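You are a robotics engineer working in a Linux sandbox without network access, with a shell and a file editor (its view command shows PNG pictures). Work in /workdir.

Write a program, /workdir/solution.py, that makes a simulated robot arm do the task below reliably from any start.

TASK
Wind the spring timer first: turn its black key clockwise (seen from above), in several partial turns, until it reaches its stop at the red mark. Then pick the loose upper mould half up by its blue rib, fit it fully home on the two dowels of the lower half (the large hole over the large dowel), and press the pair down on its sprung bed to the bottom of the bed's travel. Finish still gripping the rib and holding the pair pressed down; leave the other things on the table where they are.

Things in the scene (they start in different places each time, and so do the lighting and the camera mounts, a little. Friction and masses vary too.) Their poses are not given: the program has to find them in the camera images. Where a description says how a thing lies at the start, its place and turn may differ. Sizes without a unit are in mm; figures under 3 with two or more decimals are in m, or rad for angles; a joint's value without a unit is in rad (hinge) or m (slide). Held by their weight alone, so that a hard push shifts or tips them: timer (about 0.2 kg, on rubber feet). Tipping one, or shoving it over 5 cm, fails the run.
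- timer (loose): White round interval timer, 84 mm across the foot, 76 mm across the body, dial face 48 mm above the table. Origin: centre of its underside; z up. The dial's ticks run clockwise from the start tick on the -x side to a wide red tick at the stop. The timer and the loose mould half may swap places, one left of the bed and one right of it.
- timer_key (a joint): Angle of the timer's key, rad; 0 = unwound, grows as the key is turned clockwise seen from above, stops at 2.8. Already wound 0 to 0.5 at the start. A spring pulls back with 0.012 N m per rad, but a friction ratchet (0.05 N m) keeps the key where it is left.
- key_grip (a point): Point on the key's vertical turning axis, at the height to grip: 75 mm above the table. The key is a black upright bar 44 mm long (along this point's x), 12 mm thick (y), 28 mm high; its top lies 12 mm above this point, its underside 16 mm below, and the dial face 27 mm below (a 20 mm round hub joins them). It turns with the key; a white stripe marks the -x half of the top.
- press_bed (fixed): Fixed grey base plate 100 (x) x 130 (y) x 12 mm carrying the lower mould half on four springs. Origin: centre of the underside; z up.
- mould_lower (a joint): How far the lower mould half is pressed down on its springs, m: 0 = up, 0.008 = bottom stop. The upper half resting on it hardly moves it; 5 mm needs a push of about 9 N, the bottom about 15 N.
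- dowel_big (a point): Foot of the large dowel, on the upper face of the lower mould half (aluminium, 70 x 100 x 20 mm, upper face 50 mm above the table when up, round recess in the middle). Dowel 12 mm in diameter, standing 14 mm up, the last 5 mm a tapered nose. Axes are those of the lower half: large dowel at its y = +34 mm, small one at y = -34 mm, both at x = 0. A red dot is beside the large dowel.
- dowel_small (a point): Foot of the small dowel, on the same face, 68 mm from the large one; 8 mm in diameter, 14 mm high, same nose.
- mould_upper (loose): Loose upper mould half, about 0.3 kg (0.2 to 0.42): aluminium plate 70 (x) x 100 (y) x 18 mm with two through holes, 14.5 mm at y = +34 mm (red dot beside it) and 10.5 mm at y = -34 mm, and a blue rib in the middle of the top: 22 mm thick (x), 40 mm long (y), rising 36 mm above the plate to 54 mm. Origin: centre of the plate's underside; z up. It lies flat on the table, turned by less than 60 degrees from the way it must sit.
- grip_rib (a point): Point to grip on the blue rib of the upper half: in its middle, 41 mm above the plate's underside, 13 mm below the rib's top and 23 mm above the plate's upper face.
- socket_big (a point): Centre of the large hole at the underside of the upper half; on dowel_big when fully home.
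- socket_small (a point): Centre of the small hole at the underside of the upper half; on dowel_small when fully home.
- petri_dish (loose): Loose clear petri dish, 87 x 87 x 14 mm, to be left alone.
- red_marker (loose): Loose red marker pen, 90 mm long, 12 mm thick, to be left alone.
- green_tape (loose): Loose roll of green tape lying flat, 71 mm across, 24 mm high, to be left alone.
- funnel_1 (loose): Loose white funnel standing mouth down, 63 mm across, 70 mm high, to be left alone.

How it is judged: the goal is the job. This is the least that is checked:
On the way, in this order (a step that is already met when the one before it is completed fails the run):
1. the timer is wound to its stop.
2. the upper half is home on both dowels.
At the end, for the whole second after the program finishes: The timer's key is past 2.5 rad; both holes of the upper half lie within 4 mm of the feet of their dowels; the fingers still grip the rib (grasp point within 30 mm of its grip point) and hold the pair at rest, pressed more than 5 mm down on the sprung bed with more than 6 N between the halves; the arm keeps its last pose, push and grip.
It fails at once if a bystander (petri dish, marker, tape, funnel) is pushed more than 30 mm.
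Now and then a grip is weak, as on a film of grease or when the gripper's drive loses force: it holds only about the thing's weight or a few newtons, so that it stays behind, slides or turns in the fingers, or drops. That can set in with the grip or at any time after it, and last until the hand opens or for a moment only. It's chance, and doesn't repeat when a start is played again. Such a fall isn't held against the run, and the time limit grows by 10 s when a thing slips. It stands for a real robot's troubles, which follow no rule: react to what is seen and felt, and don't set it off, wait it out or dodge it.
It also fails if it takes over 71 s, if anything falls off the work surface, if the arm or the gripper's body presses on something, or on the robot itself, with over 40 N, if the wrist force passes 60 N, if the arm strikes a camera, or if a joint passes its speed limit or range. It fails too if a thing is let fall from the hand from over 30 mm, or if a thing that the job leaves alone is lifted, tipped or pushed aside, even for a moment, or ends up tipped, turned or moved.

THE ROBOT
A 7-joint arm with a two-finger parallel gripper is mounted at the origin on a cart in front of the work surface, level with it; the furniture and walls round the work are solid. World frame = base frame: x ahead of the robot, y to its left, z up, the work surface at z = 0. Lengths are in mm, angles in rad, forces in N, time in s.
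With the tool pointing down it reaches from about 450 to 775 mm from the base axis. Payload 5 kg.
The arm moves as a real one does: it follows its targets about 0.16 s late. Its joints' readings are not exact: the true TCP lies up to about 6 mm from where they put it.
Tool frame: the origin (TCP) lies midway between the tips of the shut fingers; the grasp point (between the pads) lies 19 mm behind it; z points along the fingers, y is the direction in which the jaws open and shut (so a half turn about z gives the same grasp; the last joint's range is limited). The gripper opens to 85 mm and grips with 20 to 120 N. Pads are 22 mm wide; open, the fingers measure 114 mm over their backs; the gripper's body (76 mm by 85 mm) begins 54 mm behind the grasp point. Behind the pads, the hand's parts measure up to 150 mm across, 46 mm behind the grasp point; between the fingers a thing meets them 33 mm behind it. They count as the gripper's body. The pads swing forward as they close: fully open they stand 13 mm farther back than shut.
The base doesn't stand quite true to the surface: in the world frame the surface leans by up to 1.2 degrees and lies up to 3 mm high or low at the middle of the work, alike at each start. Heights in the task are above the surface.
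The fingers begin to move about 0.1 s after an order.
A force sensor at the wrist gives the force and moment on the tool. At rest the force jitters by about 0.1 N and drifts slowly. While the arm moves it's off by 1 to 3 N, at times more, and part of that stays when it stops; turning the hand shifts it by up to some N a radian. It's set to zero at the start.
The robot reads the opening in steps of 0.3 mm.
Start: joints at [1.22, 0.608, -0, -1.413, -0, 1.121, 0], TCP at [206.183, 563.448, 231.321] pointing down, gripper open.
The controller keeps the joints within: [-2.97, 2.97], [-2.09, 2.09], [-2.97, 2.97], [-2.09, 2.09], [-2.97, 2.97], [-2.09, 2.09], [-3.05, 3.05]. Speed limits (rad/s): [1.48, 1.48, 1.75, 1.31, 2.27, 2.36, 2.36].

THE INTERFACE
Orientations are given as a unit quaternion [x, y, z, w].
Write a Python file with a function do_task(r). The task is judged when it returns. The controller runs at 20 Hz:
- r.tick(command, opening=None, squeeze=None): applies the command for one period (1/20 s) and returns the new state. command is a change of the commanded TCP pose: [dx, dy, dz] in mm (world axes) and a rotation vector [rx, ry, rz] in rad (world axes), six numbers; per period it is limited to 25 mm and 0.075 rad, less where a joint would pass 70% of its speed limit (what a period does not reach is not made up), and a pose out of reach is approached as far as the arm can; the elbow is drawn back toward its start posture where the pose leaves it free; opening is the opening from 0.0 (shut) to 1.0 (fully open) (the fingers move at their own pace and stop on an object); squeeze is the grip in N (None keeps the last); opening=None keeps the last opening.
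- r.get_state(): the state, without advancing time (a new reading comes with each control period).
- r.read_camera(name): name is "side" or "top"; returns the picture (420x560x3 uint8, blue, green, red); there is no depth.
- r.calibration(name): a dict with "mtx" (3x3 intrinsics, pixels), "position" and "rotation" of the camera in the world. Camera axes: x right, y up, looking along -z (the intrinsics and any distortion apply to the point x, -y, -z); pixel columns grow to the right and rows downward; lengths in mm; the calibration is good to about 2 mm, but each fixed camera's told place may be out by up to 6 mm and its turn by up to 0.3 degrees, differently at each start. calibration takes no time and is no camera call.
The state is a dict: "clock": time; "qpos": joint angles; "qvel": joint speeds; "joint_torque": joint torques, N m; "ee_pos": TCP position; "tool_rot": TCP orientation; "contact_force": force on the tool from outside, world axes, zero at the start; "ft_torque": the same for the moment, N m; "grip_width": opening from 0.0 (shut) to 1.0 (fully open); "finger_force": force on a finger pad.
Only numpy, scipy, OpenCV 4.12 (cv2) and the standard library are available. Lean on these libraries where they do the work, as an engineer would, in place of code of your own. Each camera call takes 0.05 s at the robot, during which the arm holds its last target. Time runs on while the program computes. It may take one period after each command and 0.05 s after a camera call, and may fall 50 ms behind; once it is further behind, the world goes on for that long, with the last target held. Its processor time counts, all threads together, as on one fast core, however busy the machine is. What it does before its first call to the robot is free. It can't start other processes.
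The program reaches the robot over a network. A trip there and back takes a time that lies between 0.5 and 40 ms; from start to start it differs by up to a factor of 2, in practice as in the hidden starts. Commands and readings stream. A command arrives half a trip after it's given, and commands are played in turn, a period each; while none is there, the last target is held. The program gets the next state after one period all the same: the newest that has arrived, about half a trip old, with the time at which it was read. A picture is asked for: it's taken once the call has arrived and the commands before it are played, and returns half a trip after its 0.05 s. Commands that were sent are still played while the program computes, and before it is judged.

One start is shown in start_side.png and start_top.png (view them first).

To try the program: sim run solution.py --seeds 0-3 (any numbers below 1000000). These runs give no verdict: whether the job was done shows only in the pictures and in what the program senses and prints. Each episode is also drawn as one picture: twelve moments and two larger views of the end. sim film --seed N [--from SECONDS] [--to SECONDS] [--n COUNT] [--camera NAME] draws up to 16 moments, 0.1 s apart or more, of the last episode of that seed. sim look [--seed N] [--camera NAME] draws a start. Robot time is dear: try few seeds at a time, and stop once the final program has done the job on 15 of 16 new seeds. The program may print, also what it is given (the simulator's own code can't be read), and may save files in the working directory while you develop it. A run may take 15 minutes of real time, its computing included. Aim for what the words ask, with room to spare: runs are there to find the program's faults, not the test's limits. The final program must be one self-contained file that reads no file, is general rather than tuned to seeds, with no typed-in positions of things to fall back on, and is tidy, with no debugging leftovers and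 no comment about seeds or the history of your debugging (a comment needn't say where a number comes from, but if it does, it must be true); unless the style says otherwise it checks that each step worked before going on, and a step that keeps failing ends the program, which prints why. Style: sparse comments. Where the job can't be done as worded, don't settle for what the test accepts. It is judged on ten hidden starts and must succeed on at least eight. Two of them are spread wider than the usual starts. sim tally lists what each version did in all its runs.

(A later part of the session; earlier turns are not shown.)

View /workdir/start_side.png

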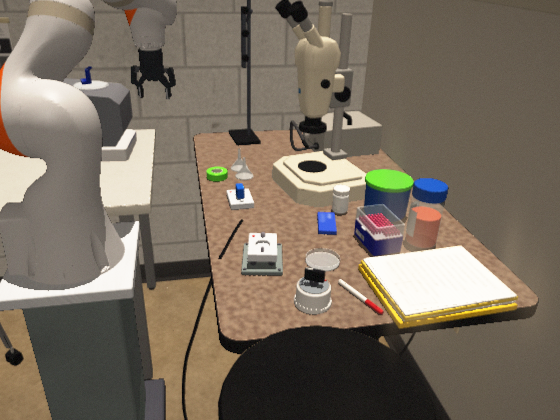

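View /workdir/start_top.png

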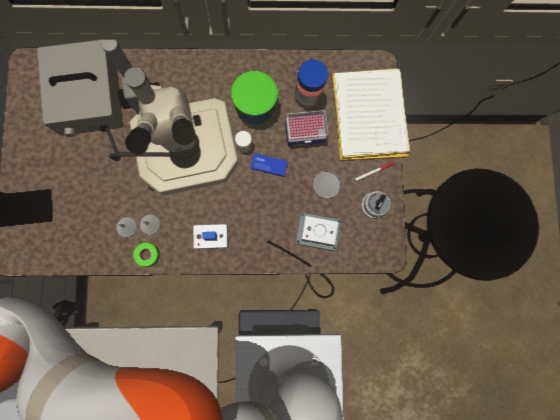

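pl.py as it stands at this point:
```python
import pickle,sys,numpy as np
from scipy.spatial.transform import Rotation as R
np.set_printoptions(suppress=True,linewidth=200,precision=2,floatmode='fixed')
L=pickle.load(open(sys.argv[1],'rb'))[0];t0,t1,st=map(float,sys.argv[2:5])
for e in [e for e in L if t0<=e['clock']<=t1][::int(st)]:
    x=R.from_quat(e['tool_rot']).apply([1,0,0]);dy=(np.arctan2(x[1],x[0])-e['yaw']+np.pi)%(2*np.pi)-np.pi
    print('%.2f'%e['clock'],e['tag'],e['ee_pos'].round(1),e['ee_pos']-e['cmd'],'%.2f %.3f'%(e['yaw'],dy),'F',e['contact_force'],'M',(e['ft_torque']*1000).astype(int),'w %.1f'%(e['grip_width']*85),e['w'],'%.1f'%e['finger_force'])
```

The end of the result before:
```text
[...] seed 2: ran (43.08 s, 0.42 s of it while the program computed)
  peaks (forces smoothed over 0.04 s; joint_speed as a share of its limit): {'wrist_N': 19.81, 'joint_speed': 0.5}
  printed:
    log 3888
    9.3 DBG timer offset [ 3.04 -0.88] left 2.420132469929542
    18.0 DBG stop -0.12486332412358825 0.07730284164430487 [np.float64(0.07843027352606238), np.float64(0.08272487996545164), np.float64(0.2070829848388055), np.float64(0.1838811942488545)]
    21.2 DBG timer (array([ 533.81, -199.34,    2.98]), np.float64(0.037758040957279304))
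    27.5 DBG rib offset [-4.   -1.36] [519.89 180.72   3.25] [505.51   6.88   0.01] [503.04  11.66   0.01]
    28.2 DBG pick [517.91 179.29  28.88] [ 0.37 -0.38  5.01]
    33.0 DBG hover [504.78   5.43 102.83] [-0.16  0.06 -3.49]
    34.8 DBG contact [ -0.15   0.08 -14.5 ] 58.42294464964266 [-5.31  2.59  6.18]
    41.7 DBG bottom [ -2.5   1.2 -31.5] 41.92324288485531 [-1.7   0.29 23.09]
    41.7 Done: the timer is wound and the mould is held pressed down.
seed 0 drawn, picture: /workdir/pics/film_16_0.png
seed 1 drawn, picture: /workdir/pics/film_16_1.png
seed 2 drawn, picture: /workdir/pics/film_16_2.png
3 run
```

```bash
cd /workdir; python3 pl.py logs/5824.pkl 5.6 20 2 | cut -c1-170;  python3 pl.py logs/5824.pkl 24 29.6 2| cut -c1-170
```

```text
5.62 feel [ 493.50 -203.10   73.20] [-0.02  0.01 -0.02] -1.88 -0.000 F [-0.43  0.70  0.09] M [  4   2 -19] w 68.6 64.0 0.0
5.72 feel [ 493.50 -203.10   73.20] [-0.01  0.01 -0.01] -1.88 -0.000 F [-0.48  0.67  0.19] M [  5   6 -11] w 64.6 60.0 0.0
5.83 feel [ 493.60 -203.10   73.20] [ 0.05 -0.03  0.01] -1.88 -0.000 F [0.55 0.14 1.11] M [-43 -89 -16] w 60.6 56.0 0.1
5.92 feel [ 493.60 -203.10   73.20] [ 0.13 -0.06  0.06] -1.88 -0.000 F [-0.60  0.83  0.43] M [ 16   0 -10] w 56.6 84.0 0.0
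6.03 feel [ 493.50 -203.10   73.20] [-0.01  0.00 -0.00] -1.88 -0.000 F [-0.53  0.63  0.06] M [ 13  -8 -10] w 65.4 84.0 0.0
6.12 move [ 493.50 -203.10   73.20] [ 0.14 -0.04 -0.01] -1.84 -0.037 F [-0.41  0.75  0.17] M [  1  -4 -21] w 78.9 None 0.0
6.22 move [ 493.40 -203.00   73.20] [ 0.40 -0.11 -0.02] -1.75 -0.108 F [-0.64  1.28  0.40] M [ 11   5 -20] w 84.0 None 0.0
6.33 move [ 493.20 -202.90   73.10] [ 0.64 -0.18 -0.06] -1.62 -0.179 F [-1.03  0.41 -0.67] M [  3   2 -20] w 84.0 None 0.0
6.42 move [ 492.80 -202.80   73.10] [ 0.70 -0.20 -0.11] -1.50 -0.210 F [0.53 1.35 0.58] M [  6  -3 -35] w 84.0 None 0.0
6.53 move [ 492.30 -202.70   73.00] [ 0.70 -0.22 -0.13] -1.37 -0.220 F [-0.16  0.15  0.20] M [ 5 11 -4] w 84.0 None 0.0
6.62 move [ 491.80 -202.50   73.00] [ 0.70 -0.23 -0.14] -1.25 -0.223 F [-0.01  0.51 -0.58] M [ 0 -7 -1] w 84.0 None 0.0
6.72 move [ 491.30 -202.40   73.00] [ 0.71 -0.23 -0.13] -1.12 -0.224 F [-1.13 -0.79  0.80] M [3 8 0] w 84.0 None 0.0
6.83 move [ 490.80 -202.20   73.00] [ 0.71 -0.23 -0.13] -1.00 -0.224 F [-0.85  0.59 -1.33] M [-7 10 -3] w 84.0 None 0.0
6.92 move [ 490.40 -202.10   73.10] [ 0.72 -0.23 -0.12] -0.87 -0.225 F [-2.17  0.88 -0.13] M [0 4 0] w 84.0 None 0.0
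7.03 move [ 489.90 -201.90   73.10] [ 0.74 -0.24 -0.11] -0.74 -0.225 F [-0.79  0.15  0.25] M [  7 -11   5] w 84.0 None 0.0
7.12 move [ 489.40 -201.80   73.10] [ 0.75 -0.24 -0.10] -0.62 -0.225 F [-1.18  1.80  1.00] M [-4  1 -4] w 84.0 None 0.0
7.22 move [ 488.90 -201.60   73.10] [ 0.74 -0.23 -0.10] -0.49 -0.225 F [-0.96 -0.54 -1.33] M [ -7   0 -14] w 84.0 None 0.0
7.33 move [ 488.50 -201.50   73.10] [ 0.71 -0.22 -0.09] -0.38 -0.212 F [-1.22 -0.82  0.36] M [ 2 -1 -5] w 84.0 None 0.0
7.42 move [ 488.00 -201.40   73.10] [ 0.50 -0.17 -0.08] -0.32 -0.155 F [-0.52  0.09  0.06] M [ 8  5 -8] w 84.0 None 0.0
7.53 settle [ 487.70 -201.30   73.10] [ 0.23 -0.09 -0.05] -0.31 -0.076 F [-1.02 -0.36 -0.33] M [-8  9 -9] w 84.0 None 0.0
7.62 settle [ 487.60 -201.20   73.20] [ 0.07 -0.05 -0.02] -0.31 -0.027 F [-1.03  0.09 -0.15] M [ 9  2 -5] w 84.0 None 0.0
7.72 settle [ 487.50 -201.20   73.20] [ 0.02 -0.03 -0.01] -0.31 -0.008 F [-0.24 -0.06  0.13] M [2 6 0] w 84.0 None 0.0
7.83 open [ 487.50 -201.20   73.20] [ 0.00 -0.01 -0.00] -0.31 -0.003 F [-0.43  0.34  0.40] M [10  3  6] w 84.0 44.0 0.0
7.92 open [ 487.50 -201.20   73.20] [ 0.00  0.00 -0.00] -0.31 -0.001 F [-0.37 -0.04  0.08] M [-6  7 14] w 75.2 44.0 0.0
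8.03 open [ 487.50 -201.20   73.20] [-0.00  0.00  0.00] -0.31 -0.000 F [-0.39  0.16  0.06] M [10 10  4] w 61.4 44.0 0.0
8.12 open [ 487.50 -201.20   73.20] [-0.00 -0.00  0.00] -0.31 -0.000 F [-0.14  0.03  0.05] M [-5 14  4] w 46.5 44.0 0.0
8.22 rest [ 487.50 -201.20   73.20] [-0.00  0.00  0.00] -0.31 -0.000 F [-0.39 -0.06  0.18] M [-2  2 -2] w 44.1 None 0.0
8.32 rest [ 487.50 -201.20   73.20] [0.00 0.00 0.00] -0.31 0.000 F [-0.28  0.09  0.10] M [1 3 1] w 44.1 None 0.0
8.43 feel [ 487.50 -201.20   73.20] [0.00 0.00 0.00] -0.31 0.000 F [-0.31 -0.07  0.04] M [7 2 3] w 44.1 42.0 0.0
8.53 feel [ 487.50 -201.20   73.20] [ 0.00 -0.00  0.00] -0.31 0.000 F [-0.32  0.07  0.00] M [ -3   4 -19] w 42.5 38.0 0.0
8.62 feel [ 487.50 -201.20   73.20] [-0.00  0.01 -0.00] -0.31 0.000 F [-0.16 -0.07  0.01] M [-9 11  7] w 38.5 34.0 0.0
8.72 feel [ 487.50 -201.20   73.20] [0.00 0.01 0.00] -0.31 0.000 F [-0.24  0.07  0.01] M [ 9  5 -5] w 34.5 30.0 0.0
8.82 feel [ 487.50 -201.20   73.20] [0.00 0.00 0.00] -0.31 0.000 F [-0.33 -0.00  0.11] M [  7   9 -15] w 30.6 26.0 0.0
8.93 feel [ 487.50 -201.20   73.20] [ 0.00  0.00 -0.00] -0.31 0.000 F [-0.42  0.04  0.04] M [ 5  3 -9] w 26.6 22.0 0.0
9.03 feel [ 487.50 -201.20   73.20] [-0.02 -0.04  0.01] -0.31 -0.000 F [-0.24 -0.12  0.01] M [-10   7  -9] w 22.6 18.0 0.0
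9.12 feel [ 487.50 -201.20   73.20] [-0.02 -0.05  0.01] -0.31 -0.000 F [-0.40  0.06  0.05] M [-10   1  -4] w 18.6 14.0 0.0
9.22 feel [ 487.50 -201.20   73.20] [-0.02 -0.06  0.02] -0.31 -0.000 F [-0.21 -0.30  0.20] M [-31  10 -10] w 14.4 10.0 0.0
9.32 feel [ 487.50 -201.20   73.20] [ 0.00 -0.06  0.04] -0.31 -0.000 F [-1.23 -0.37  4.17] M [-146  209  -46] w 11.4 6.0 21.9
9.43 feel [ 487.50 -201.20   73.20] [ 0.01 -0.06  0.06] -0.31 -0.000 F [-1.03 -0.19  2.54] M [-139  151  -43] w 11.4 52.0 21.7
9.53 feel [ 487.50 -201.20   73.20] [ 0.00 -0.00  0.01] -0.31 0.000 F [-0.39  0.01  0.05] M [-1 -2  8] w 21.0 52.0 0.0
9.62 move [ 487.50 -201.20   73.20] [0.01 0.00 0.00] -0.31 0.000 F [-0.31  0.02  0.29] M [-10  12 -14] w 35.9 None 0.0
9.72 move [ 487.50 -201.20   73.20] [-0.00  0.00 -0.00] -0.31 0.000 F [-0.24 -0.03  0.21] M [ 0 -3  3] w 50.5 None 0.0
9.82 settle [ 487.50 -201.20   73.20] [ 0.00  0.01 -0.00] -0.31 0.000 F [-0.35  0.09  0.13] M [ 3  2 -4] w 52.1 None 0.0
9.93 rest [ 487.50 -201.20   73.20] [ 0.00 -0.00  0.00] -0.31 0.000 F [-0.35  0.08  0.15] M [-8  4 -3] w 52.1 None 0.0
10.03 grip [ 487.50 -201.20   73.20] [0.00 0.00 0.00] -0.31 0.000 F [-0.34  0.06  0.04] M [ 5 -4  0] w 52.1 0.0 0.0
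10.12 grip [ 487.50 -201.20   73.20] [0.00 0.00 0.00] -0.31 0.000 F [-0.28  0.13  0.07] M [0 5 4] w 49.7 0.0 0.0
10.22 grip [ 487.50 -201.20   73.20] [-0.00  0.00  0.00] -0.31 0.000 F [-0.31  0.06  0.06] M [  3 -10   4] w 35.1 0.0 0.0
10.32 grip [ 487.50 -201.20   73.20] [0.00 0.00 0.00] -0.31 0.000 F [-0.32  0.07  0.20] M [-9  6 -1] w 20.2 0.0 0.0
10.43 grip [ 487.50 -201.20   73.30] [ 0.01 -0.04  0.10] -0.31 -0.000 F [-1.63  0.31  5.25] M [  3 308 -49] w 10.9 0.0 47.6
10.53 rest [ 487.50 -201.20   73.30] [ 0.01 -0.04  0.10] -0.31 -0.000 F [-1.76  0.25  4.95] M [-28 278 -61] w 10.9 None 47.6
10.62 bear_down [ 487.50 -201.20   73.30] [ 0.03 -0.04  0.15] -0.31 -0.000 F [-1.59  0.28  4.99] M [-32 280 -45] w 10.9 None 47.6
10.72 bear_down [ 487.50 -201.20   73.30] [ 0.04 -0.03  0.19] -0.31 -0.000 F [-1.77  0.37  5.92] M [  2 305 -61] w 10.9 None 47.6
10.82 bear_down [ 487.50 -201.20   73.20] [ 0.07 -0.04  0.22] -0.31 -0.000 F [-2.08  0.62  7.38] M [ 34 334 -42] w 10.9 None 47.8
10.93 bear_down [ 487.50 -201.20   73.20] [ 0.11 -0.06  0.25] -0.31 -0.000 F [-2.11  0.65  8.77] M [ 53 382 -39] w 10.9 None 48.0
11.03 bear_down [ 487.50 -201.20   73.20] [ 0.14 -0.06  0.26] -0.34 0.035 F [-2.27  0.72  9.79] M [ 86 363  -6] w 10.9 None 48.2
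11.12 bear_down [ 487.50 -201.10   73.20] [ 0.22 -0.02  0.28] -0.43 0.103 F [-1.31  3.40 10.73] M [623 179  87] w 10.9 None 48.4
11.22 bear_down [ 487.60 -201.00   73.20] [ 0.36 -0.01  0.29] -0.53 0.152 F [ 0.68  4.17 10.78] M [ 641 -287   94] w 10.9 None 48.3
11.32 bear_down [ 487.70 -201.00   73.20] [ 0.39 -0.11  0.31] -0.63 0.170 F [ 1.20  4.48 11.12] M [ 613 -464  101] w 10.9 None 48.4
11.43 bear_down [ 487.80 -200.80   73.20] [ 0.39 -0.15  0.33] -0.73 0.176 F [ 2.01  3.33 10.87] M [ 609 -572  110] w 10.9 None 48.5
11.53 bear_down [ 487.90 -200.70   73.20] [ 0.39 -0.13  0.36] -0.83 0.178 F [ 2.36  2.30 11.94] M [ 595 -634  116] w 10.9 None 48.6
11.62 bear_down [ 488.00 -200.60   73.20] [ 0.43 -0.13  0.38] -0.93 0.179 F [ 2.32  2.58 12.75] M [ 513 -753  100] w 10.9 None 48.6
11.72 bear_down [ 488.20 -200.50   73.20] [ 0.49 -0.13  0.40] -1.03 0.179 F [ 2.64  1.68 13.27] M [ 432 -843  115] w 10.9 None 48.6
11.82 bear_down [ 488.30 -200.50   73.20] [ 0.50 -0.15  0.42] -1.13 0.179 F [ 3.81  3.15 13.47] M [ 354 -888  114] w 10.9 None 48.7
11.93 bear_down [ 488.40 -200.40   73.30] [ 0.50 -0.22  0.43] -1.23 0.179 F [ 4.08  2.34 14.07] M [ 266 -945  121] w 10.9 None 48.7
12.03 bear_down [ 488.60 -200.40   73.30] [ 0.48 -0.20  0.44] -1.33 0.179 F [ 5.12  1.35 13.37] M [ 166 -970  120] w 10.9 None 48.7
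12.12 bear_down [ 488.80 -200.30   73.30] [ 0.43 -0.23  0.46] -1.42 0.177 F [ 4.80  1.85 12.62] M [ 112 -991  133] w 10.9 None 48.7
12.22 bear_down [ 489.00 -200.30   73.30] [ 0.47 -0.27  0.47] -1.48 0.136 F [ 3.94  2.02 14.56] M [    9 -1010   123] w 10.9 None 48.7
12.32 bear_down [ 489.20 -200.30   73.30] [ 0.51 -0.30  0.49] -1.51 0.084 F [ 4.86  0.32 12.76] M [-109 -995  108] w 10.9 None 48.7
12.43 bear_down [ 489.40 -200.20   73.30] [ 0.50 -0.27  0.50] -1.51 0.034 F [ 4.00  0.09 13.36] M [-205 -973  119] w 10.9 None 48.6
12.53 bear_down [ 489.60 -200.20   73.30] [ 0.54 -0.26  0.50] -1.51 0.011 F [ 3.86  0.19 13.09] M [-238 -966  117] w 10.9 None 48.6
12.62 open [ 489.70 -200.20   73.30] [ 0.68 -0.27  0.50] -1.51 0.004 F [ 3.71  0.05 12.98] M [-299 -881  109] w 10.9 32.0 48.6
12.72 open [ 489.10 -200.00   72.90] [ 0.09 -0.04  0.11] -1.51 0.001 F [-0.92  0.37  0.21] M [ 13  30 -12] w 20.5 32.0 0.0
12.82 open [ 489.00 -200.00   72.80] [-0.01  0.00  0.00] -1.51 0.000 F [-0.65  0.65  0.22] M [ 8 -1 -9] w 31.9 32.0 0.0
12.93 move [ 489.00 -199.90   72.80] [-0.01  0.01 -0.12] -1.51 0.000 F [-0.50  0.49  0.19] M [  0   1 -23] w 31.9 None 0.0
13.03 move [ 489.00 -200.00   72.80] [-0.01 -0.00 -0.25] -1.51 0.000 F [-0.70  0.61  0.16] M [ 5 -2  8] w 31.9 None 0.0
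13.12 settle [ 489.00 -200.00   73.00] [-0.00  0.00 -0.16] -1.51 -0.000 F [-0.45  0.75  0.30] M [ -7  13 -11] w 31.9 None 0.0
13.22 rest [ 489.00 -200.00   73.10] [-0.00 -0.00 -0.06] -1.51 -0.000 F [-0.50  0.50  0.02] M [ 16   7 -15] w 31.9 None 0.0
13.32 grip [ 489.00 -200.00   73.10] [-0.00  0.00 -0.02] -1.51 -0.000 F [-0.49  0.60  0.06] M [  5   5 -13] w 31.9 0.0 0.0
13.43 grip [ 489.00 -200.00   73.10] [-0.00  0.00 -0.00] -1.51 -0.000 F [-0.47  0.51 -0.11] M [ -3  10 -25] w 29.5 0.0 0.0
13.53 grip [ 489.00 -200.00   73.10] [-0.00  0.00 -0.00] -1.51 -0.000 F [-0.55  0.55 -0.04] M [ -7   6 -30] w 15.1 0.0 0.0
13.62 rest [ 489.00 -200.00   73.20] [ 0.00 -0.01  0.01] -1.51 -0.000 F [-0.39  0.53  0.84] M [-19  82 -14] w 10.9 None 49.1
13.72 bear_down [ 489.00 -200.00   73.20] [ 0.00 -0.01  0.05] -1.51 -0.000 F [-0.58  0.46  0.77] M [-29  84  -9] w 10.9 None 49.1
13.82 bear_down [ 489.00 -200.00   73.10] [ 0.00 -0.01  0.12] -1.51 -0.000 F [-0.56  0.43  0.96] M [-36  76 -19] w 10.9 None 49.1
13.93 bear_down [ 489.00 -200.00   73.10] [ 0.02 -0.02  0.17] -1.51 -0.000 F [-0.72  0.60  2.40] M [-37 140 -21] w 10.9 None 49.2
14.03 bear_down [ 489.10 -200.00   73.10] [ 0.03 -0.02  0.20] -1.51 -0.000 F [-1.11  0.63  4.55] M [ 10 270 -17] w 10.9 None 49.6
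14.12 bear_down [ 489.10 -200.00   73.10] [ 0.04 -0.03  0.23] -1.51 -0.000 F [-1.60  1.05  6.71] M [ 42 376 -28] w 10.9 None 49.9
14.22 bear_down [ 489.10 -200.00   73.00] [ 0.06 -0.03  0.25] -1.51 -0.000 F [-2.14  1.16  8.46] M [ 62 468 -17] w 10.9 None 50.2
14.32 bear_down [ 489.10 -200.00   73.00] [ 0.10 -0.05  0.26] -1.52 0.012 F [-2.39  1.32  9.77] M [ 77 554 -34] w 10.9 None 50.4
14.43 bear_down [ 489.10 -200.00   73.00] [ 0.15 -0.10  0.27] -1.58 0.066 F [-1.54  1.37 10.02] M [123 349  32] w 10.9 None 50.4
14.53 bear_down [ 489.30 -200.00   73.00] [ 0.35 -0.08  0.32] -1.68 0.132 F [0.84 1.68 8.44] M [  59 -283   87] w 10.9 None 50.2
14.62 bear_down [ 489.40 -200.10   73.00] [ 0.39 -0.20  0.34] -1.78 0.163 F [1.97 0.56 9.35] M [-190 -349   89] w 10.9 None 50.3
14.72 bear_down [ 489.40 -200.10   73.00] [ 0.37 -0.22  0.37] -1.88 0.174 F [ 1.64 -0.38 10.06] M [-272 -418  106] w 10.9 None 50.4
14.82 bear_down [ 489.50 -200.10   73.00] [ 0.36 -0.21  0.39] -1.98 0.177 F [ 2.68 -1.14 10.75] M [-340 -489  108] w 10.9 None 50.5
14.93 bear_down [ 489.60 -200.20   73.00] [ 0.36 -0.19  0.41] -2.08 0.178 F [ 2.41 -1.50 11.08] M [-397 -519  103] w 10.9 None 50.6
15.03 bear_down [ 489.80 -200.20   73.00] [ 0.39 -0.20  0.42] -2.18 0.179 F [ 2.71 -2.34 11.92] M [-474 -536  117] w 10.9 None 50.7
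15.12 bear_down [ 489.90 -200.30   73.00] [ 0.39 -0.20  0.44] -2.28 0.179 F [ 2.41 -1.93 12.01] M [-544 -530  112] w 10.9 None 50.7
15.22 bear_down [ 490.00 -200.50   73.00] [ 0.41 -0.23  0.45] -2.38 0.179 F [ 2.47 -1.98 11.88] M [-622 -511  121] w 10.9 None 50.8
15.32 bear_down [ 490.20 -200.60   73.00] [ 0.44 -0.27  0.47] -2.46 0.158 F [ 2.70 -2.36 12.05] M [-696 -488  137] w 10.9 None 50.8
15.43 bear_down [ 490.30 -200.70   73.00] [ 0.41 -0.25  0.48] -2.51 0.119 F [ 2.44 -3.37 14.36] M [-768 -446  125] w 10.9 None 50.9
15.53 bear_down [ 490.40 -200.80   73.00] [ 0.41 -0.22  0.48] -2.54 0.082 F [ 1.71 -2.27 13.71] M [-826 -414  120] w 10.9 None 50.9
15.62 bear_down [ 490.50 -201.00   73.00] [ 0.46 -0.26  0.49] -2.57 0.063 F [ 1.48 -2.90 13.22] M [-851 -374  118] w 10.9 None 50.9
15.72 bear_down [ 490.60 -201.20   73.00] [ 0.45 -0.34  0.49] -2.60 0.057 F [ 1.50 -3.20 13.18] M [-942 -252  117] w 10.9 None 50.9
15.82 bear_down [ 490.70 -201.30   73.00] [ 0.46 -0.31  0.50] -2.63 0.054 F [ 1.70 -3.12 13.27] M [-950 -265  132] w 10.9 None 50.9
15.93 bear_down [ 490.80 -201.40   73.00] [ 0.48 -0.26  0.50] -2.66 0.054 F [ 2.13 -3.11 13.73] M [-912 -318  116] w 10.9 None 50.9
16.02 bear_down [ 490.90 -201.50   73.00] [ 0.47 -0.26  0.50] -2.69 0.054 F [ 1.65 -3.00 13.75] M [-902 -335  132] w 10.9 None 50.9
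16.12 bear_down [ 491.00 -201.70   73.00] [ 0.47 -0.26  0.51] -2.72 0.054 F [ 1.36 -3.70 13.45] M [-952 -280  123] w 10.9 None 51.0
16.23 bear_down [ 491.00 -201.90   73.00] [ 0.48 -0.28  0.51] -2.75 0.054 F [ 1.15 -3.16 14.00] M [-986 -267  125] w 10.9 None 51.0
16.32 bear_down [ 491.10 -202.00   73.00] [ 0.48 -0.31  0.51] -2.78 0.054 F [ 1.75 -3.14 14.37] M [-996 -216  131] w 10.9 None 51.0
16.43 bear_down [ 491.20 -202.20   73.00] [ 0.46 -0.32  0.51] -2.81 0.054 F [ 1.55 -3.80 14.32] M [-1022  -189   134] w 10.9 None 51.0
16.52 bear_down [ 491.20 -202.30   73.00] [ 0.45 -0.30  0.50] -2.84 0.053 F [ 0.79 -3.98 13.88] M [-1044  -138   121] w 10.9 None 51.0
16.62 bear_down [ 491.30 -202.50   73.00] [ 0.45 -0.31  0.51] -2.87 0.053 F [ 1.03 -3.99 14.74] M [-1083   -67   139] w 10.9 None 51.1
16.73 bear_down [ 491.40 -202.70   73.00] [ 0.45 -0.32  0.51] -2.90 0.053 F [ 0.70 -3.57 14.72] M [-1121   -38   123] w 10.9 None 51.1
16.82 bear_down [ 491.40 -202.90   73.00] [ 0.45 -0.30  0.50] -2.93 0.053 F [ 0.64 -3.78 14.41] M [-1114   -15   126] w 10.9 None 51.1
16.93 bear_down [ 491.50 -203.00   73.00] [ 0.46 -0.30  0.50] -2.96 0.053 F [ 1.18 -4.18 15.23] M [-1128     3   150] w 10.9 None 51.1
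17.02 bear_down [ 491.50 -203.20   73.00] [ 0.45 -0.29  0.50] -2.99 0.053 F [ 0.59 -4.09 15.20] M [-1115    12   134] w 10.9 None 51.1
17.12 bear_down [ 491.50 -203.40   73.00] [ 0.45 -0.28  0.50] -3.02 0.053 F [ 0.43 -4.00 14.82] M [-1133    50   136] w 10.9 None 51.1
17.23 bear_down [ 491.60 -203.60   73.00] [ 0.43 -0.29  0.49] -3.05 0.053 F [ 0.36 -3.99 14.13] M [-1132    88   126] w 10.9 None 51.1
17.32 bear_down [ 491.60 -203.80   73.00] [ 0.43 -0.28  0.49] -3.08 0.053 F [ 0.12 -4.68 14.18] M [-1140   106   132] w 10.9 None 51.1
17.43 bear_down [ 491.60 -203.90   73.00] [ 0.44 -0.25  0.49] -3.11 0.049 F [-0.27 -4.54 14.46] M [-1141   133   125] w 10.9 None 51.1
17.52 bear_down [ 491.70 -204.10   73.00] [ 0.47 -0.19  0.49] -3.11 0.022 F [ 0.51 -4.08 14.98] M [-1121   108   131] w 10.9 None 51.1
17.62 bear_down [ 491.70 -204.30   73.00] [ 0.45 -0.24  0.48] -3.11 0.007 F [ 0.21 -3.69 14.85] M [-1030    60   123] w 10.9 None 51.1
17.73 open [ 491.70 -204.40   73.00] [ 0.45 -0.36  0.48] -3.11 0.002 F [ 0.28 -2.30 15.15] M [-792   99  109] w 10.9 32.0 51.1
17.82 open [ 491.30 -204.10   72.70] [ 0.07 -0.04  0.11] -3.11 0.001 F [-0.06  1.05 -0.15] M [ 20   4 -28] w 20.5 32.0 0.0
17.93 open [ 491.30 -204.10   72.60] [-0.00  0.02  0.00] -3.11 0.000 F [0.02 0.81 0.07] M [ 0  7 -3] w 31.9 32.0 0.0
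18.02 open [ 491.20 -204.10   72.50] [-0.01  0.00 -0.01] -3.11 0.000 F [0.09 0.83 0.05] M [-2  6  4] w 31.9 85.0 0.0
18.12 open [ 491.30 -204.10   72.50] [-0.00 -0.00 -0.00] -3.11 0.000 F [0.05 0.81 0.15] M [11 11  8] w 41.5 85.0 0.0
18.23 open [ 491.30 -204.10   72.50] [-0.01  0.00 -0.00] -3.11 0.000 F [0.00 0.80 0.16] M [  7   4 -18] w 56.3 85.0 0.0
18.32 open [ 491.30 -204.10   72.50] [-0.00  0.00 -0.00] -3.11 -0.000 F [0.02 0.83 0.06] M [ 18  13 -10] w 70.4 85.0 0.0
18.43 open [ 491.30 -204.10   72.50] [-0.01  0.01 -0.00] -3.11 0.000 F [-0.05  0.84  0.31] M [ 0 -8  1] w 83.4 85.0 0.0
18.52 move [ 491.30 -204.10   72.50] [-0.00  0.00 -1.87] -3.11 0.000 F [-0.01  0.84  0.17] M [ -6   2 -19] w 85.0 None 0.0
18.62 move [ 491.20 -204.00   73.30] [ -0.07   0.04 -10.42] -3.11 0.000 F [-0.20  0.45 -1.00] M [ 14   2 -21] w 85.0 None 0.0
18.73 move [ 491.10 -204.00   78.30] [ -0.12   0.08 -22.25] -3.11 -0.000 F [ 0.23 -0.31 -0.87] M [  7   4 -23] w 85.0 None 0.0
18.82 move [ 491.20 -204.00   89.40] [ -0.05   0.08 -24.15] -3.11 0.000 F [ 0.08  0.66 -0.48] M [ 2 11 -9] w 85.0 None 0.0
18.93 move [ 491.40 -204.10  103.10] [  0.17   0.00 -16.11] -3.11 0.000 F [0.15 0.79 0.94] M [ 8 -1 -7] w 85.0 None 0.0
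19.02 move [ 491.50 -204.10  112.90] [-1.33 -3.42 -6.22] -3.07 -0.038 F [-0.24  0.54  1.47] M [-14   0  -1] w 85.0 85.0 0.0
19.12 move [ 492.10 -202.60  117.20] [-4.33 -9.98 -1.86] -2.98 -0.111 F [-0.71 -1.14 -0.39] M [-44   0 -13] w 85.0 85.0 0.0
19.23 move [ 494.30 -197.60  118.50] [ -7.15 -16.65  -0.49] -2.85 -0.184 F [ 0.01 -0.78  0.57] M [-47  21 -14] w 85.0 85.0 0.0
19.32 move [ 498.00 -188.90  118.80] [ -8.04 -19.62  -0.11] -2.72 -0.216 F [ 0.16 -1.30  0.40] M [-11  11 -16] w 85.0 85.0 0.0
19.43 move [ 502.50 -178.10  118.80] [ -7.98 -20.70  -0.01] -2.59 -0.227 F [1.28 0.10 0.54] M [ -5   6 -16] w 85.0 85.0 0.0
19.52 move [ 507.00 -166.60  118.80] [ -7.60 -21.18   0.02] -2.46 -0.230 F [-0.20 -0.17  0.21] M [ -4  -8 -11] w 85.0 85.0 0.0
19.62 move [ 511.30 -154.80  118.70] [ -7.13 -21.45   0.03] -2.33 -0.231 F [-1.09  0.47  0.46] M [11 -3 -5] w 85.0 85.0 0.0
19.73 move [ 515.30 -142.80  118.60] [ -6.63 -21.65   0.04] -2.20 -0.231 F [-0.62  0.11  0.56] M [ 0 -8 -7] w 85.0 85.0 0.0
19.82 move [ 519.10 -130.70  118.60] [ -6.12 -21.83   0.04] -2.07 -0.231 F [ 2.03 -0.36  0.49] M [ -1 -13 -14] w 85.0 85.0 0.0
19.93 move [ 522.60 -118.50  118.50] [ -5.60 -22.01   0.06] -1.94 -0.231 F [-0.47 -0.26 -0.70] M [ -4 -10  -6] w 85.0 85.0 0.0
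24.03 move [486.70 262.30 100.50] [ 0.08  0.12 19.66] 1.75 -0.000 F [0.90 0.64 0.57] M [-3 12 -1] w 85.0 None 0.0
24.13 move [486.70 262.30  89.70] [ 0.06  0.11 20.56] 1.75 -0.000 F [-0.74  0.62  1.12] M [ 0 -9 10] w 85.0 None 0.0
24.23 move [486.70 262.30  78.20] [ 0.05  0.12 20.83] 1.75 -0.000 F [-0.20  0.37  0.25] M [2 1 2] w 85.0 None 0.0
24.33 move [486.70 262.30  66.60] [ 0.04  0.12 20.91] 1.75 -0.000 F [ 0.70 -1.93  0.35] M [ 7 -6  2] w 85.0 None 0.0
24.43 move [486.60 262.30  54.80] [ 0.02  0.11 19.72] 1.75 -0.000 F [ 0.39 -0.54  0.17] M [ 2 -7  0] w 85.0 None 0.0
24.53 move [486.70 262.30  43.70] [ 0.03  0.10 14.44] 1.75 -0.000 F [ 0.77  0.36 -1.68] M [  8 -20   0] w 85.0 None 0.0
24.63 settle [486.50 262.20  35.00] [-0.09  0.03  6.95] 1.75 -0.000 F [-0.56  0.35 -1.81] M [-11 -10  -6] w 85.0 None 0.0
24.73 settle [486.50 262.20  30.40] [-0.12 -0.01  2.30] 1.75 0.000 F [ 0.78  0.76 -0.62] M [  3   6 -11] w 85.0 None 0.0
24.83 settle [486.50 262.20  28.80] [-0.08 -0.01  0.68] 1.75 0.000 F [ 0.14  0.42 -0.21] M [4 0 7] w 85.0 None 0.0
24.93 settle [486.60 262.20  28.30] [-0.04 -0.00  0.19] 1.75 0.000 F [0.23 0.22 0.07] M [10 -8 -1] w 85.0 None 0.0
25.03 open [486.60 262.20  28.10] [-0.03 -0.00  0.05] 1.75 0.000 F [0.29 0.19 0.11] M [ 4  0 -5] w 85.0 56.0 0.0
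25.13 open [486.60 262.20  28.10] [-0.01 -0.00  0.01] 1.75 0.000 F [0.18 0.30 0.16] M [  0  -6 -10] w 76.3 56.0 0.0
25.23 open [486.60 262.20  28.10] [-0.01  0.00 -0.00] 1.75 0.000 F [0.20 0.17 0.20] M [ 9 -8  0] w 62.5 56.0 0.0
25.33 rest [486.60 262.20  28.10] [0.01 0.00 0.00] 1.75 -0.000 F [0.30 0.22 0.21] M [  2 -11  -3] w 56.1 None 0.0
25.43 rest [486.60 262.20  28.10] [-0.01  0.00 -0.01] 1.75 0.000 F [0.30 0.18 0.27] M [ 8 10 -4] w 56.1 None 0.0
25.53 feel [486.60 262.20  28.10] [-0.01 -0.00 -0.01] 1.75 -0.000 F [0.37 0.20 0.05] M [  4  -1 -11] w 56.1 54.5 0.0
25.63 feel [486.60 262.20  28.10] [0.01 0.01 0.00] 1.75 0.000 F [1.15 0.36 1.04] M [ 21 -39  -5] w 54.7 51.5 0.0
25.73 feel [486.70 262.20  28.10] [0.10 0.04 0.04] 1.75 -0.000 F [-0.06 -0.25  0.01] M [-22  30 -17] w 51.8 64.0 0.0
25.83 feel [486.60 262.20  28.10] [-0.00  0.00  0.00] 1.75 -0.000 F [0.30 0.13 0.35] M [-4  0 -1] w 60.9 64.0 0.0
25.93 move [486.60 262.20  28.10] [ 0.13  0.02 -0.01] 1.71 0.037 F [0.29 0.34 0.31] M [ 0 -3  3] w 64.0 None 0.0
26.03 move [486.60 262.10  28.10] [ 0.39  0.05 -0.02] 1.62 0.108 F [ 0.49 -0.03  0.39] M [13 -3  0] w 64.0 None 0.0
26.13 move [486.30 262.10  28.00] [ 0.62  0.07 -0.06] 1.49 0.179 F [ 0.00 -0.39 -0.19] M [ 4  3 14] w 64.0 None 0.0
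26.23 move [485.90 262.00  28.00] [ 0.67  0.07 -0.10] 1.37 0.210 F [ 0.94 -0.17 -0.23] M [  5 -12   0] w 64.0 None 0.0
26.33 move [485.40 261.90  28.00] [ 0.67  0.08 -0.13] 1.24 0.220 F [ 0.64  0.48 -0.11] M [ 5  1 -8] w 64.0 None 0.0
26.43 move [485.00 261.90  28.00] [ 0.71  0.11 -0.12] 1.12 0.223 F [ 0.64  0.26 -0.90] M [  74 -116   20] w 64.0 None 0.3
26.53 move [484.50 261.80  28.00] [ 0.72  0.11 -0.12] 0.99 0.224 F [-0.21 -0.39 -0.66] M [  61 -103   21] w 64.0 None 0.2
26.63 move [484.10 261.70  28.00] [ 0.73  0.11 -0.11] 0.87 0.224 F [ 0.84 -0.21  0.12] M [  37 -104   15] w 64.0 None 0.2
26.73 move [483.60 261.60  28.00] [ 0.74  0.11 -0.10] 0.74 0.225 F [-0.62 -0.30  1.03] M [  20 -104   16] w 64.0 None 0.2
26.83 move [483.20 261.50  28.00] [ 0.75  0.09 -0.10] 0.62 0.225 F [-1.01  0.18  0.61] M [  9 -41   0] w 64.0 None 0.1
26.93 move [482.70 261.40  28.00] [ 0.70  0.09 -0.10] 0.49 0.225 F [-0.57  0.98  1.50] M [ 1 -7  0] w 64.0 None 0.0
27.03 move [482.20 261.40  28.00] [ 0.72  0.10 -0.09] 0.36 0.225 F [-0.53  1.12  0.94] M [17  0 -7] w 64.0 None 0.0
27.13 move [481.80 261.30  28.00] [ 0.68  0.09 -0.09] 0.25 0.212 F [-0.01 -0.54  0.55] M [4 4 0] w 64.0 None 0.0
27.23 move [481.30 261.20  28.00] [ 0.48  0.07 -0.08] 0.19 0.155 F [-0.53  0.52  0.83] M [ 8 -3  0] w 64.0 None 0.0
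27.33 settle [481.00 261.20  28.00] [ 0.21  0.06 -0.05] 0.18 0.076 F [0.03 0.04 0.15] M [ 8  1 -8] w 64.0 None 0.0
27.43 settle [480.90 261.20  28.10] [ 0.05  0.05 -0.02] 0.18 0.027 F [-0.37  0.22 -0.23] M [ -1  19 -15] w 64.0 None 0.0
27.53 settle [480.80 261.20  28.10] [ 0.01  0.04 -0.01] 0.18 0.008 F [-0.02 -0.13  0.28] M [ 15  11 -11] w 64.0 None 0.0
27.63 open [480.80 261.10  28.10] [ 0.00  0.01 -0.00] 0.18 0.003 F [-0.20  0.00 -0.01] M [ 0 -3 -5] w 64.0 38.0 0.0
27.73 open [480.80 261.10  28.10] [-0.01  0.00 -0.01] 0.18 0.001 F [-0.29 -0.05 -0.20] M [11  0 -8] w 54.7 38.0 0.0
27.83 open [480.80 261.10  28.10] [ 0.02 -0.06  0.01] 0.18 0.000 F [ 0.41 -0.01 -0.06] M [ -5 -32   3] w 39.9 38.0 0.0
27.93 rest [480.80 261.10  28.10] [-0.00 -0.00 -0.00] 0.18 0.000 F [-0.16  0.06  0.08] M [25 12 10] w 38.0 None 0.0
28.03 rest [480.80 261.10  28.10] [0.00 0.00 0.00] 0.18 0.000 F [-0.17  0.01  0.06] M [-7  1 -5] w 38.0 None 0.0
28.13 feel [480.80 261.10  28.10] [-0.00  0.00 -0.01] 0.18 0.000 F [-0.17  0.01  0.12] M [ 10 -10   0] w 38.0 36.5 0.0
28.23 feel [480.80 261.10  28.10] [-0.00 -0.00 -0.00] 0.18 0.000 F [-0.03 -1.52  1.14] M [-337  -62  -14] w 36.9 33.5 0.8
28.33 feel [480.80 261.10  28.10] [ 0.02 -0.04  0.01] 0.18 -0.000 F [ 0.36 -0.40  0.07] M [  0 -29  -5] w 33.8 46.0 0.0
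28.43 feel [480.80 261.10  28.10] [-0.00 -0.00  0.00] 0.18 -0.000 F [-0.31 -0.08  0.08] M [  9  -6 -12] w 43.1 46.0 0.0
28.53 move [480.80 261.20  28.10] [ 0.33 -1.90 -0.00] 0.18 -0.000 F [-0.11 -0.22  0.27] M [ -6 -11   2] w 46.0 None 0.0
28.63 move [480.60 262.00  28.10] [ 0.75 -4.30 -0.00] 0.18 -0.000 F [-0.30 -0.86 -0.02] M [-20 -18   6] w 46.0 None 0.0
28.73 settle [480.30 264.20  28.10] [ 0.48 -2.67  0.00] 0.18 -0.000 F [-0.62  0.05  0.22] M [21  4  0] w 46.0 None 0.0
28.83 settle [480.00 265.90  28.10] [ 0.19 -0.98 -0.00] 0.18 -0.000 F [-0.11  0.22  0.11] M [ 1  8 -6] w 46.0 None 0.0
28.93 settle [479.80 266.60  28.10] [ 0.05 -0.28 -0.00] 0.18 0.000 F [-0.28 -0.04  0.10] M [ 14  -6 -11] w 46.0 None 0.0
29.03 grip [479.80 266.80  28.10] [ 0.02 -0.08  0.00] 0.18 0.000 F [-0.13 -0.09  0.17] M [ 4  3 -5] w 46.0 0.0 0.0
29.13 grip [479.80 266.80  28.10] [ 0.04 -0.08  0.02] 0.18 -0.000 F [-0.36 -1.29  0.82] M [-201  -29  -13] w 36.4 0.0 0.4
29.23 grip [479.80 266.90  28.10] [ 0.03 -0.05  0.02] 0.18 -0.000 F [-2.16  1.63 10.02] M [969 352 -98] w 21.8 0.0 10.1
29.33 rest [480.00 267.00  28.20] [0.18 0.07 0.17] 0.18 -0.000 F [ 0.10 -0.33  5.59] M [-51 -11   0] w 21.0 None 60.3
29.52 rest [480.00 267.00  28.20] [0.18 0.06 0.17] 0.18 -0.000 F [ 0.10 -0.28  5.55] M [-54 -12   2] w 21.0 None 60.3
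```

```bash
cd /workdir; cat > pf.py <<'E'
import pickle,sys,numpy as np
for n in sys.argv[1:]:
    L=pickle.load(open(f'logs/{n}.pkl','rb'))[0];print(n)
    i=0
    while i<len(L):
        if L[i]['tag']!='feel': i+=1;continue
        j=i
        while L[j]['tag']=='feel': j+=1
        d=np.array([-np.sin(L[i]['yaw']),np.cos(L[i]['yaw']),0]);p0=np.mean([e['ee_pos'] for e in L[i-2:i+1]],0);f0=np.mean([e['contact_force'] for e in L[i-2:i+1]],0)
        S=L[max(i,j-12):j]
        print('  w ',' '.join('%6.1f'%(e['grip_width']*85) for e in S))
        print('  dx',' '.join('%6.3f'%((e['ee_pos']-p0)@d) for e in S))
        print('  F ',' '.join('%6.2f'%((e['contact_force']-f0)@d) for e in S))
        print('  ff',' '.join('%6.2f'%(e['finger_force']) for e in S));print()
        i=j
E
python3 pf.py 5824 1193 3888; python3 pl.py logs/3888.pkl 33.5 42 3 | cut -c1-150
```

```text
5824
  w    74.4   72.5   70.4   68.6   66.4   64.6   62.5   60.6   58.5   56.6   58.5   65.4
  dx  0.005  0.005 -0.001  0.004  0.010  0.008  0.007  0.078  0.149  0.164  0.072  0.015
  F   -0.12   0.05  -0.04  -0.05  -0.01  -0.10  -0.20   1.05  -0.13  -0.25  -0.26  -0.13
  ff   0.00   0.00   0.00   0.00   0.00   0.00   0.00   0.08   0.00   0.00   0.00   0.00

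  w    24.4   22.6   20.5   18.6   16.5   14.4   12.5   11.4   11.4   11.4   13.8   21.0
  dx -0.004 -0.045 -0.051 -0.056 -0.062 -0.070 -0.069 -0.056 -0.057 -0.057 -0.047 -0.007
  F   -0.03  -0.14  -0.17  -0.02  -0.05  -0.30  -0.25  -0.67  -0.75  -0.45   0.02  -0.06
  ff   0.00   0.00   0.00   0.00   0.00   0.02   0.05  21.87  21.71  21.71   0.00   0.00

  w    56.1   56.1   56.1   54.7   53.4   51.8   53.9   60.9
  dx -0.001 -0.002  0.002 -0.027 -0.107 -0.115 -0.050 -0.011
  F    0.03  -0.12   0.02  -0.91   0.42   0.39  -0.02  -0.03
  ff   0.00   0.00   0.00   0.03   0.00   0.00   0.00   0.00

  w    38.0   38.0   38.0   36.9   35.3   33.8   35.9   43.1
  dx -0.001  0.003  0.002 -0.002 -0.048 -0.046 -0.008  0.001
  F    0.07  -0.01  -0.02  -1.54  -0.19  -0.51  -0.16  -0.07
  ff   0.00   0.00   0.00   0.79   0.00   0.00   0.00   0.00

1193
  w    56.3   54.5   52.4   50.5   48.4   46.5   44.4   43.3   43.3   43.3   45.7   52.9
  dx  0.003  0.003  0.005  0.007  0.002  0.007  0.004  0.092  0.081  0.079  0.056  0.015
  F   -0.07  -0.12   0.02  -0.01  -0.04  -0.05  -0.05  -0.28  -0.19  -0.20  -0.13  -0.14
  ff   0.00   0.00   0.00   0.00   0.00   0.00   0.00  21.33  21.16  21.16   0.00   0.00

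  w    26.6   24.4   22.6   20.5   18.3   16.5   14.4   12.5   11.4   11.4   13.8   21.0
  dx -0.002 -0.003 -0.002 -0.000 -0.000 -0.004 -0.006  0.051  0.040  0.041  0.026  0.003
  F   -0.05   0.01   0.02   0.01   0.00  -0.00   0.08   0.45   1.20   1.16   0.01  -0.05
  ff   0.00   0.00   0.00   0.00   0.00   0.00   0.15   0.21  21.32  21.17   0.00   0.00

  w    50.2   48.9   47.3   45.7   44.4   42.8   41.2   39.9   39.6   39.6   42.0   48.9
  dx -0.002  0.001  0.024  0.040  0.042  0.043  0.054  0.050  0.012  0.018  0.014  0.002
  F   -0.17  -0.05   0.09   0.12  -0.24   0.04  -0.27  -3.00   0.14   0.58  -0.20  -0.12
  ff   0.00   0.00   0.00   0.00   0.00   0.00   0.00   1.38  20.57  20.35   0.00   0.00

  w    33.8   32.4   30.8   29.2   27.9   26.3   24.7   23.4   21.8   21.5   23.9   31.1
  dx  0.005  0.002  0.003  0.003  0.008  0.001  0.010 -0.028 -0.063 -0.012 -0.013  0.007
  F   -0.12  -0.02  -0.00  -0.08  -0.09  -0.14  -0.16  -0.83   2.38  -0.31  -0.24  -0.17
  ff   0.00   0.00   0.00   0.00   0.00   0.00   0.00   0.00   3.28  21.13   0.00   0.00

3888
  w    62.5   60.6   58.5   56.3   54.5   52.4   50.5   48.4   46.5   44.4   46.5   53.4
  dx -0.001 -0.003  0.007  0.003  0.003  0.002  0.004  0.026  0.099  0.106  0.047  0.007
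  F   -0.07  -0.03  -0.06  -0.00  -0.03  -0.06  -0.06   2.04  -0.18  -0.27   0.49   0.02
  ff   0.00   0.00   0.00   0.00   0.00   0.00   0.00   0.61   0.00   0.00   0.00   0.00

  w    28.4   26.6   24.4   22.6   20.5   18.3   16.5   14.4   12.5   11.4   13.8   21.0
  dx -0.003 -0.003 -0.003 -0.000  0.002  0.001 -0.002  0.032  0.072  0.033  0.023  0.004
  F   -0.07  -0.08  -0.10  -0.01  -0.13  -0.13  -0.07   0.84   0.36   0.64  -0.01  -0.06
  ff   0.00   0.00   0.00   0.00   0.00   0.00   0.00   0.28   0.07  21.51   0.00   0.00

  w    50.2   48.9   47.3   45.7   44.4   42.8   41.2   39.9   39.6   39.6   42.0   48.9
  dx -0.002  0.002 -0.002  0.001 -0.000  0.049  0.089  0.093  0.065  0.052  0.044  0.012
  F   -0.04  -0.19  -0.05  -0.02  -0.08  -0.03  -0.22  -1.43   0.34   0.38  -0.15  -0.22
  ff   0.00   0.00   0.00   0.00   0.00   0.00   0.00   1.33  20.58  20.41   0.00   0.00

  w    38.0   38.0   38.0   36.7   35.3   33.8   32.4   34.5   41.5
  dx -0.001 -0.004  0.001  0.002 -0.049 -0.084 -0.090 -0.044 -0.002
  F    0.00   0.01  -0.06  -0.01   0.95   0.87   0.70  -0.25  -0.17
  ff   0.00   0.00   0.00   0.00   0.00   0.01   0.00   0.00   0.00

33.51 close_mould [504.70   5.40  99.00] [-0.11 -0.00  1.68] 1.58 -0.000 F [-0.15 -0.05 -3.08] M [-5  2 -7] w 21.0 None 58.7
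33.66 close_mould [504.70   5.40  97.50] [-0.11 -0.00  1.69] 1.58 -0.000 F [-0.11 -0.03 -3.06] M [-14   0  -2] w 21.0 None 58.7
33.81 close_mould [504.70   5.40  96.00] [-0.11 -0.00  1.69] 1.58 -0.000 F [-0.08 -0.09 -3.27] M [ 5 -4 -2] w 21.0 None 58.7
33.96 close_mould [504.70   5.40  94.50] [-0.11  0.00  1.69] 1.58 -0.000 F [-0.08 -0.51 -3.50] M [ -9  13 -15] w 21.0 None 58.7
34.11 close_mould [504.70   5.40  93.00] [-0.11  0.00  1.69] 1.58 -0.000 F [ 0.24  0.27 -2.95] M [ 0 11 -6] w 21.0 None 58.7
34.26 close_mould [504.60   5.50  91.50] [-0.23  0.04  1.68] 1.58 -0.000 F [-1.80  1.15 -0.78] M [264 592 -53] w 21.0 None 59.1
34.41 close_mould [504.40   5.50  90.00] [-0.27  0.03  1.68] 1.58 0.000 F [-4.55  2.31  1.60] M [ 513 1078  -47] w 21.0 None 59.4
34.56 rest [504.20   5.60  88.70] [-0.47  0.12  0.36] 1.58 0.000 F [-5.61  2.87  2.55] M [ 633 1346  -39] w 21.0 None 59.6
34.71 rest [504.10   5.70  88.30] [-0.54  0.16 -0.03] 1.58 0.000 F [-5.76  2.63  3.05] M [ 693 1403  -41] w 21.0 None 59.6
34.94 close_mould [504.10   5.70  88.20] [-0.43  0.12  0.20] 1.58 0.000 F [-5.76  2.83  3.08] M [ 710 1418  -40] w 21.0 None 59.6
35.09 close_mould [504.00   5.70  87.90] [-0.19 -0.01  0.82] 1.58 0.000 F [-5.81  2.65  3.38] M [ 701 1443  -25] w 21.0 None 59.7
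35.24 close_mould [503.70   5.90  87.20] [-0.14 -0.03  0.94] 1.58 0.000 F [-5.77  2.52  3.64] M [ 748 1494   21] w 21.0 None 59.7
35.39 close_mould [503.30   6.00  86.30] [-0.14 -0.02  0.91] 1.58 0.000 F [-6.97  2.81  4.08] M [ 888 1674  133] w 21.0 None 59.8
35.54 close_mould [502.70   6.30  85.30] [-0.27 -0.04  0.79] 1.58 0.000 F [-6.02  3.21 -1.91] M [ 780 1432  203] w 21.0 None 59.2
35.69 close_mould [502.60   6.40  84.50] [-0.15 -0.06  0.86] 1.58 0.000 F [-3.62  1.83 -2.72] M [507 902 119] w 21.0 None 59.2
35.84 close_mould [502.40   6.50  83.60] [-0.13 -0.03  0.91] 1.58 0.000 F [-1.83  1.12 -2.86] M [292 483  67] w 21.0 None 59.2
35.99 close_mould [502.40   6.60  82.80] [-0.16 -0.00  0.95] 1.58 0.000 F [-0.76  0.64 -2.89] M [178 274  41] w 21.0 None 59.2
36.14 close_mould [502.30   6.60  81.90] [-0.18  0.02  0.96] 1.58 0.000 F [-0.94  0.73 -3.24] M [139 192  19] w 21.0 None 59.2
36.29 close_mould [502.30   6.60  81.00] [-0.18  0.02  0.96] 1.58 0.000 F [-0.92  0.50 -3.23] M [120 178  15] w 21.0 None 59.2
36.44 close_mould [502.30   6.60  80.10] [-0.18  0.02  0.97] 1.58 0.000 F [-0.92  0.12 -3.49] M [112 167  32] w 21.0 None 59.2
36.59 close_mould [502.40   6.60  79.30] [-0.14  0.03  1.04] 1.58 0.000 F [-1.09  0.69  1.19] M [ 78 433  20] w 21.0 None 59.8
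36.74 close_mould [502.40   6.60  78.40] [-0.11  0.02  1.08] 1.58 0.000 F [-1.54  0.50  3.05] M [ 75 491  27] w 21.0 None 60.0
36.89 close_mould [502.40   6.60  77.50] [-0.08  0.02  1.11] 1.58 0.000 F [-1.23  0.24  4.15] M [ 54 540  20] w 21.0 None 60.2
37.04 close_mould [502.40   6.60  76.70] [-0.05  0.02  0.98] 1.58 0.000 F [-1.11  0.51  5.92] M [ 42 605  22] w 21.0 None 60.4
37.19 close_mould [502.40   6.60  76.00] [-0.04  0.01  0.76] 1.58 0.000 F [-1.27  0.08  6.96] M [  0 642  18] w 21.0 None 60.6
37.34 close_mould [502.40   6.60  75.50] [-0.03  0.01  0.58] 1.58 0.000 F [-1.26  0.61  7.88] M [  8 687  27] w 21.0 None 60.7
37.49 close_mould [502.40   6.60  75.10] [0.00 0.01 0.49] 1.58 0.000 F [-1.33  0.28  8.53] M [  2 702  33] w 21.0 None 60.8
37.64 close_mould [502.40   6.60  74.80] [0.02 0.01 0.46] 1.58 0.000 F [-1.29  0.32  9.09] M [ -7 700  18] w 21.0 None 60.8
37.79 close_mould [502.40   6.60  74.60] [0.04 0.01 0.45] 1.58 0.000 F [-1.07  0.29  9.52] M [ -5 709  26] w 21.0 None 60.9
37.94 close_mould [502.40   6.60  74.30] [0.03 0.01 0.44] 1.58 0.000 F [-1.28  0.19 10.06] M [-10 701  31] w 21.0 None 60.9
38.09 close_mould [502.40   6.60  74.10] [0.05 0.02 0.43] 1.58 0.000 F [-1.22  0.28 10.26] M [  6 720  32] w 21.0 None 61.0
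38.24 close_mould [502.40   6.60  73.90] [0.05 0.01 0.43] 1.58 0.000 F [-1.32  0.20 10.62] M [ -4 721  17] w 21.0 None 61.0
38.39 close_mould [502.40   6.60  73.80] [0.06 0.02 0.41] 1.58 0.000 F [-1.13  0.31 10.88] M [ 11 724  24] w 21.0 None 61.1
38.54 close_mould [502.40   6.60  73.60] [0.07 0.02 0.41] 1.58 0.000 F [-1.12  0.38 11.05] M [ 17 746  26] w 21.0 None 61.1
38.69 close_mould [502.40   6.60  73.40] [0.07 0.02 0.41] 1.58 0.000 F [-1.21  0.25 11.40] M [ 26 754  16] w 21.0 None 61.1
38.84 close_mould [502.40   6.60  73.30] [0.08 0.02 0.41] 1.58 0.000 F [-1.21  0.36 11.63] M [ 19 762  31] w 21.0 None 61.2
38.99 close_mould [502.40   6.60  73.10] [0.09 0.02 0.40] 1.58 0.000 F [-1.20  0.27 12.00] M [ 29 771  27] w 21.0 None 61.2
39.14 close_mould [502.40   6.60  73.00] [0.09 0.02 0.40] 1.58 0.000 F [-1.15  0.42 12.19] M [ 39 777  38] w 21.0 None 61.2
39.29 close_mould [502.40   6.60  72.90] [0.09 0.02 0.40] 1.58 0.000 F [-1.13  0.34 12.40] M [ 29 772  27] w 21.0 None 61.3
39.44 close_mould [502.40   6.60  72.70] [0.10 0.02 0.39] 1.58 0.000 F [-1.00  0.38 12.62] M [ 35 798  27] w 21.0 None 61.3
39.59 close_mould [502.40   6.60  72.60] [0.11 0.02 0.39] 1.58 0.000 F [-1.19  0.33 12.80] M [ 34 804  26] w 21.0 None 61.3
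39.74 close_mould [502.40   6.60  72.50] [0.12 0.02 0.39] 1.58 0.000 F [-1.17  0.36 12.98] M [ 37 785  24] w 21.0 None 61.4
39.89 close_mould [502.40   6.60  72.40] [0.12 0.02 0.39] 1.58 0.000 F [-1.10  0.34 13.20] M [ 28 796  23] w 21.0 None 61.4
40.04 close_mould [502.40   6.60  72.30] [0.12 0.02 0.38] 1.58 0.000 F [-1.38  0.27 13.39] M [ 46 789  23] w 21.0 None 61.4
40.19 close_mould [502.50   6.60  72.20] [0.14 0.02 0.39] 1.58 0.000 F [-1.07  0.28 13.52] M [ 36 788  40] w 21.0 None 61.4
40.34 close_mould [502.50   6.60  72.10] [0.14 0.02 0.39] 1.58 0.000 F [-1.07  0.34 13.67] M [ 39 780  21] w 21.0 None 61.5
40.49 close_mould [502.50   6.70  72.10] [0.14 0.03 0.39] 1.58 0.000 F [-1.14  0.26 13.87] M [ 22 788  26] w 21.0 None 61.5
40.64 close_mould [502.50   6.60  72.00] [0.14 0.03 0.39] 1.58 0.000 F [-1.08  0.42 14.01] M [ 36 797  25] w 21.0 None 61.5
40.79 close_mould [502.50   6.60  71.90] [0.14 0.03 0.39] 1.58 0.000 F [-1.05  0.49 14.31] M [ 44 796  30] w 21.0 None 61.5
40.94 close_mould [502.50   6.60  71.80] [0.15 0.02 0.39] 1.58 0.000 F [-1.11  0.30 14.19] M [ 48 812  24] w 21.0 None 61.5
41.09 close_mould [502.50   6.70  71.80] [0.17 0.03 0.41] 1.58 0.000 F [-1.46  0.54 16.77] M [ 35 936  20] w 21.0 None 61.9
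41.24 rest [502.50   6.70  71.70] [0.20 0.02 0.41] 1.58 0.000 F [-1.75  0.43 19.01] M [  47 1042   19] w 21.0 None 62.2
41.39 rest [502.50   6.70  71.70] [0.20 0.03 0.40] 1.58 0.000 F [-1.79  0.39 19.51] M [  41 1078   25] w 21.0 None 62.3
41.54 rest [502.50   6.70  71.70] [0.20 0.03 0.40] 1.58 0.000 F [-1.79  0.36 19.80] M [  42 1075   19] w 21.0 None 62.3
41.69 rest [502.50   6.70  71.70] [0.20 0.03 0.41] 1.58 0.000 F [-1.84  0.31 19.69] M [  36 1080   32] w 21.0 None 62.3
```

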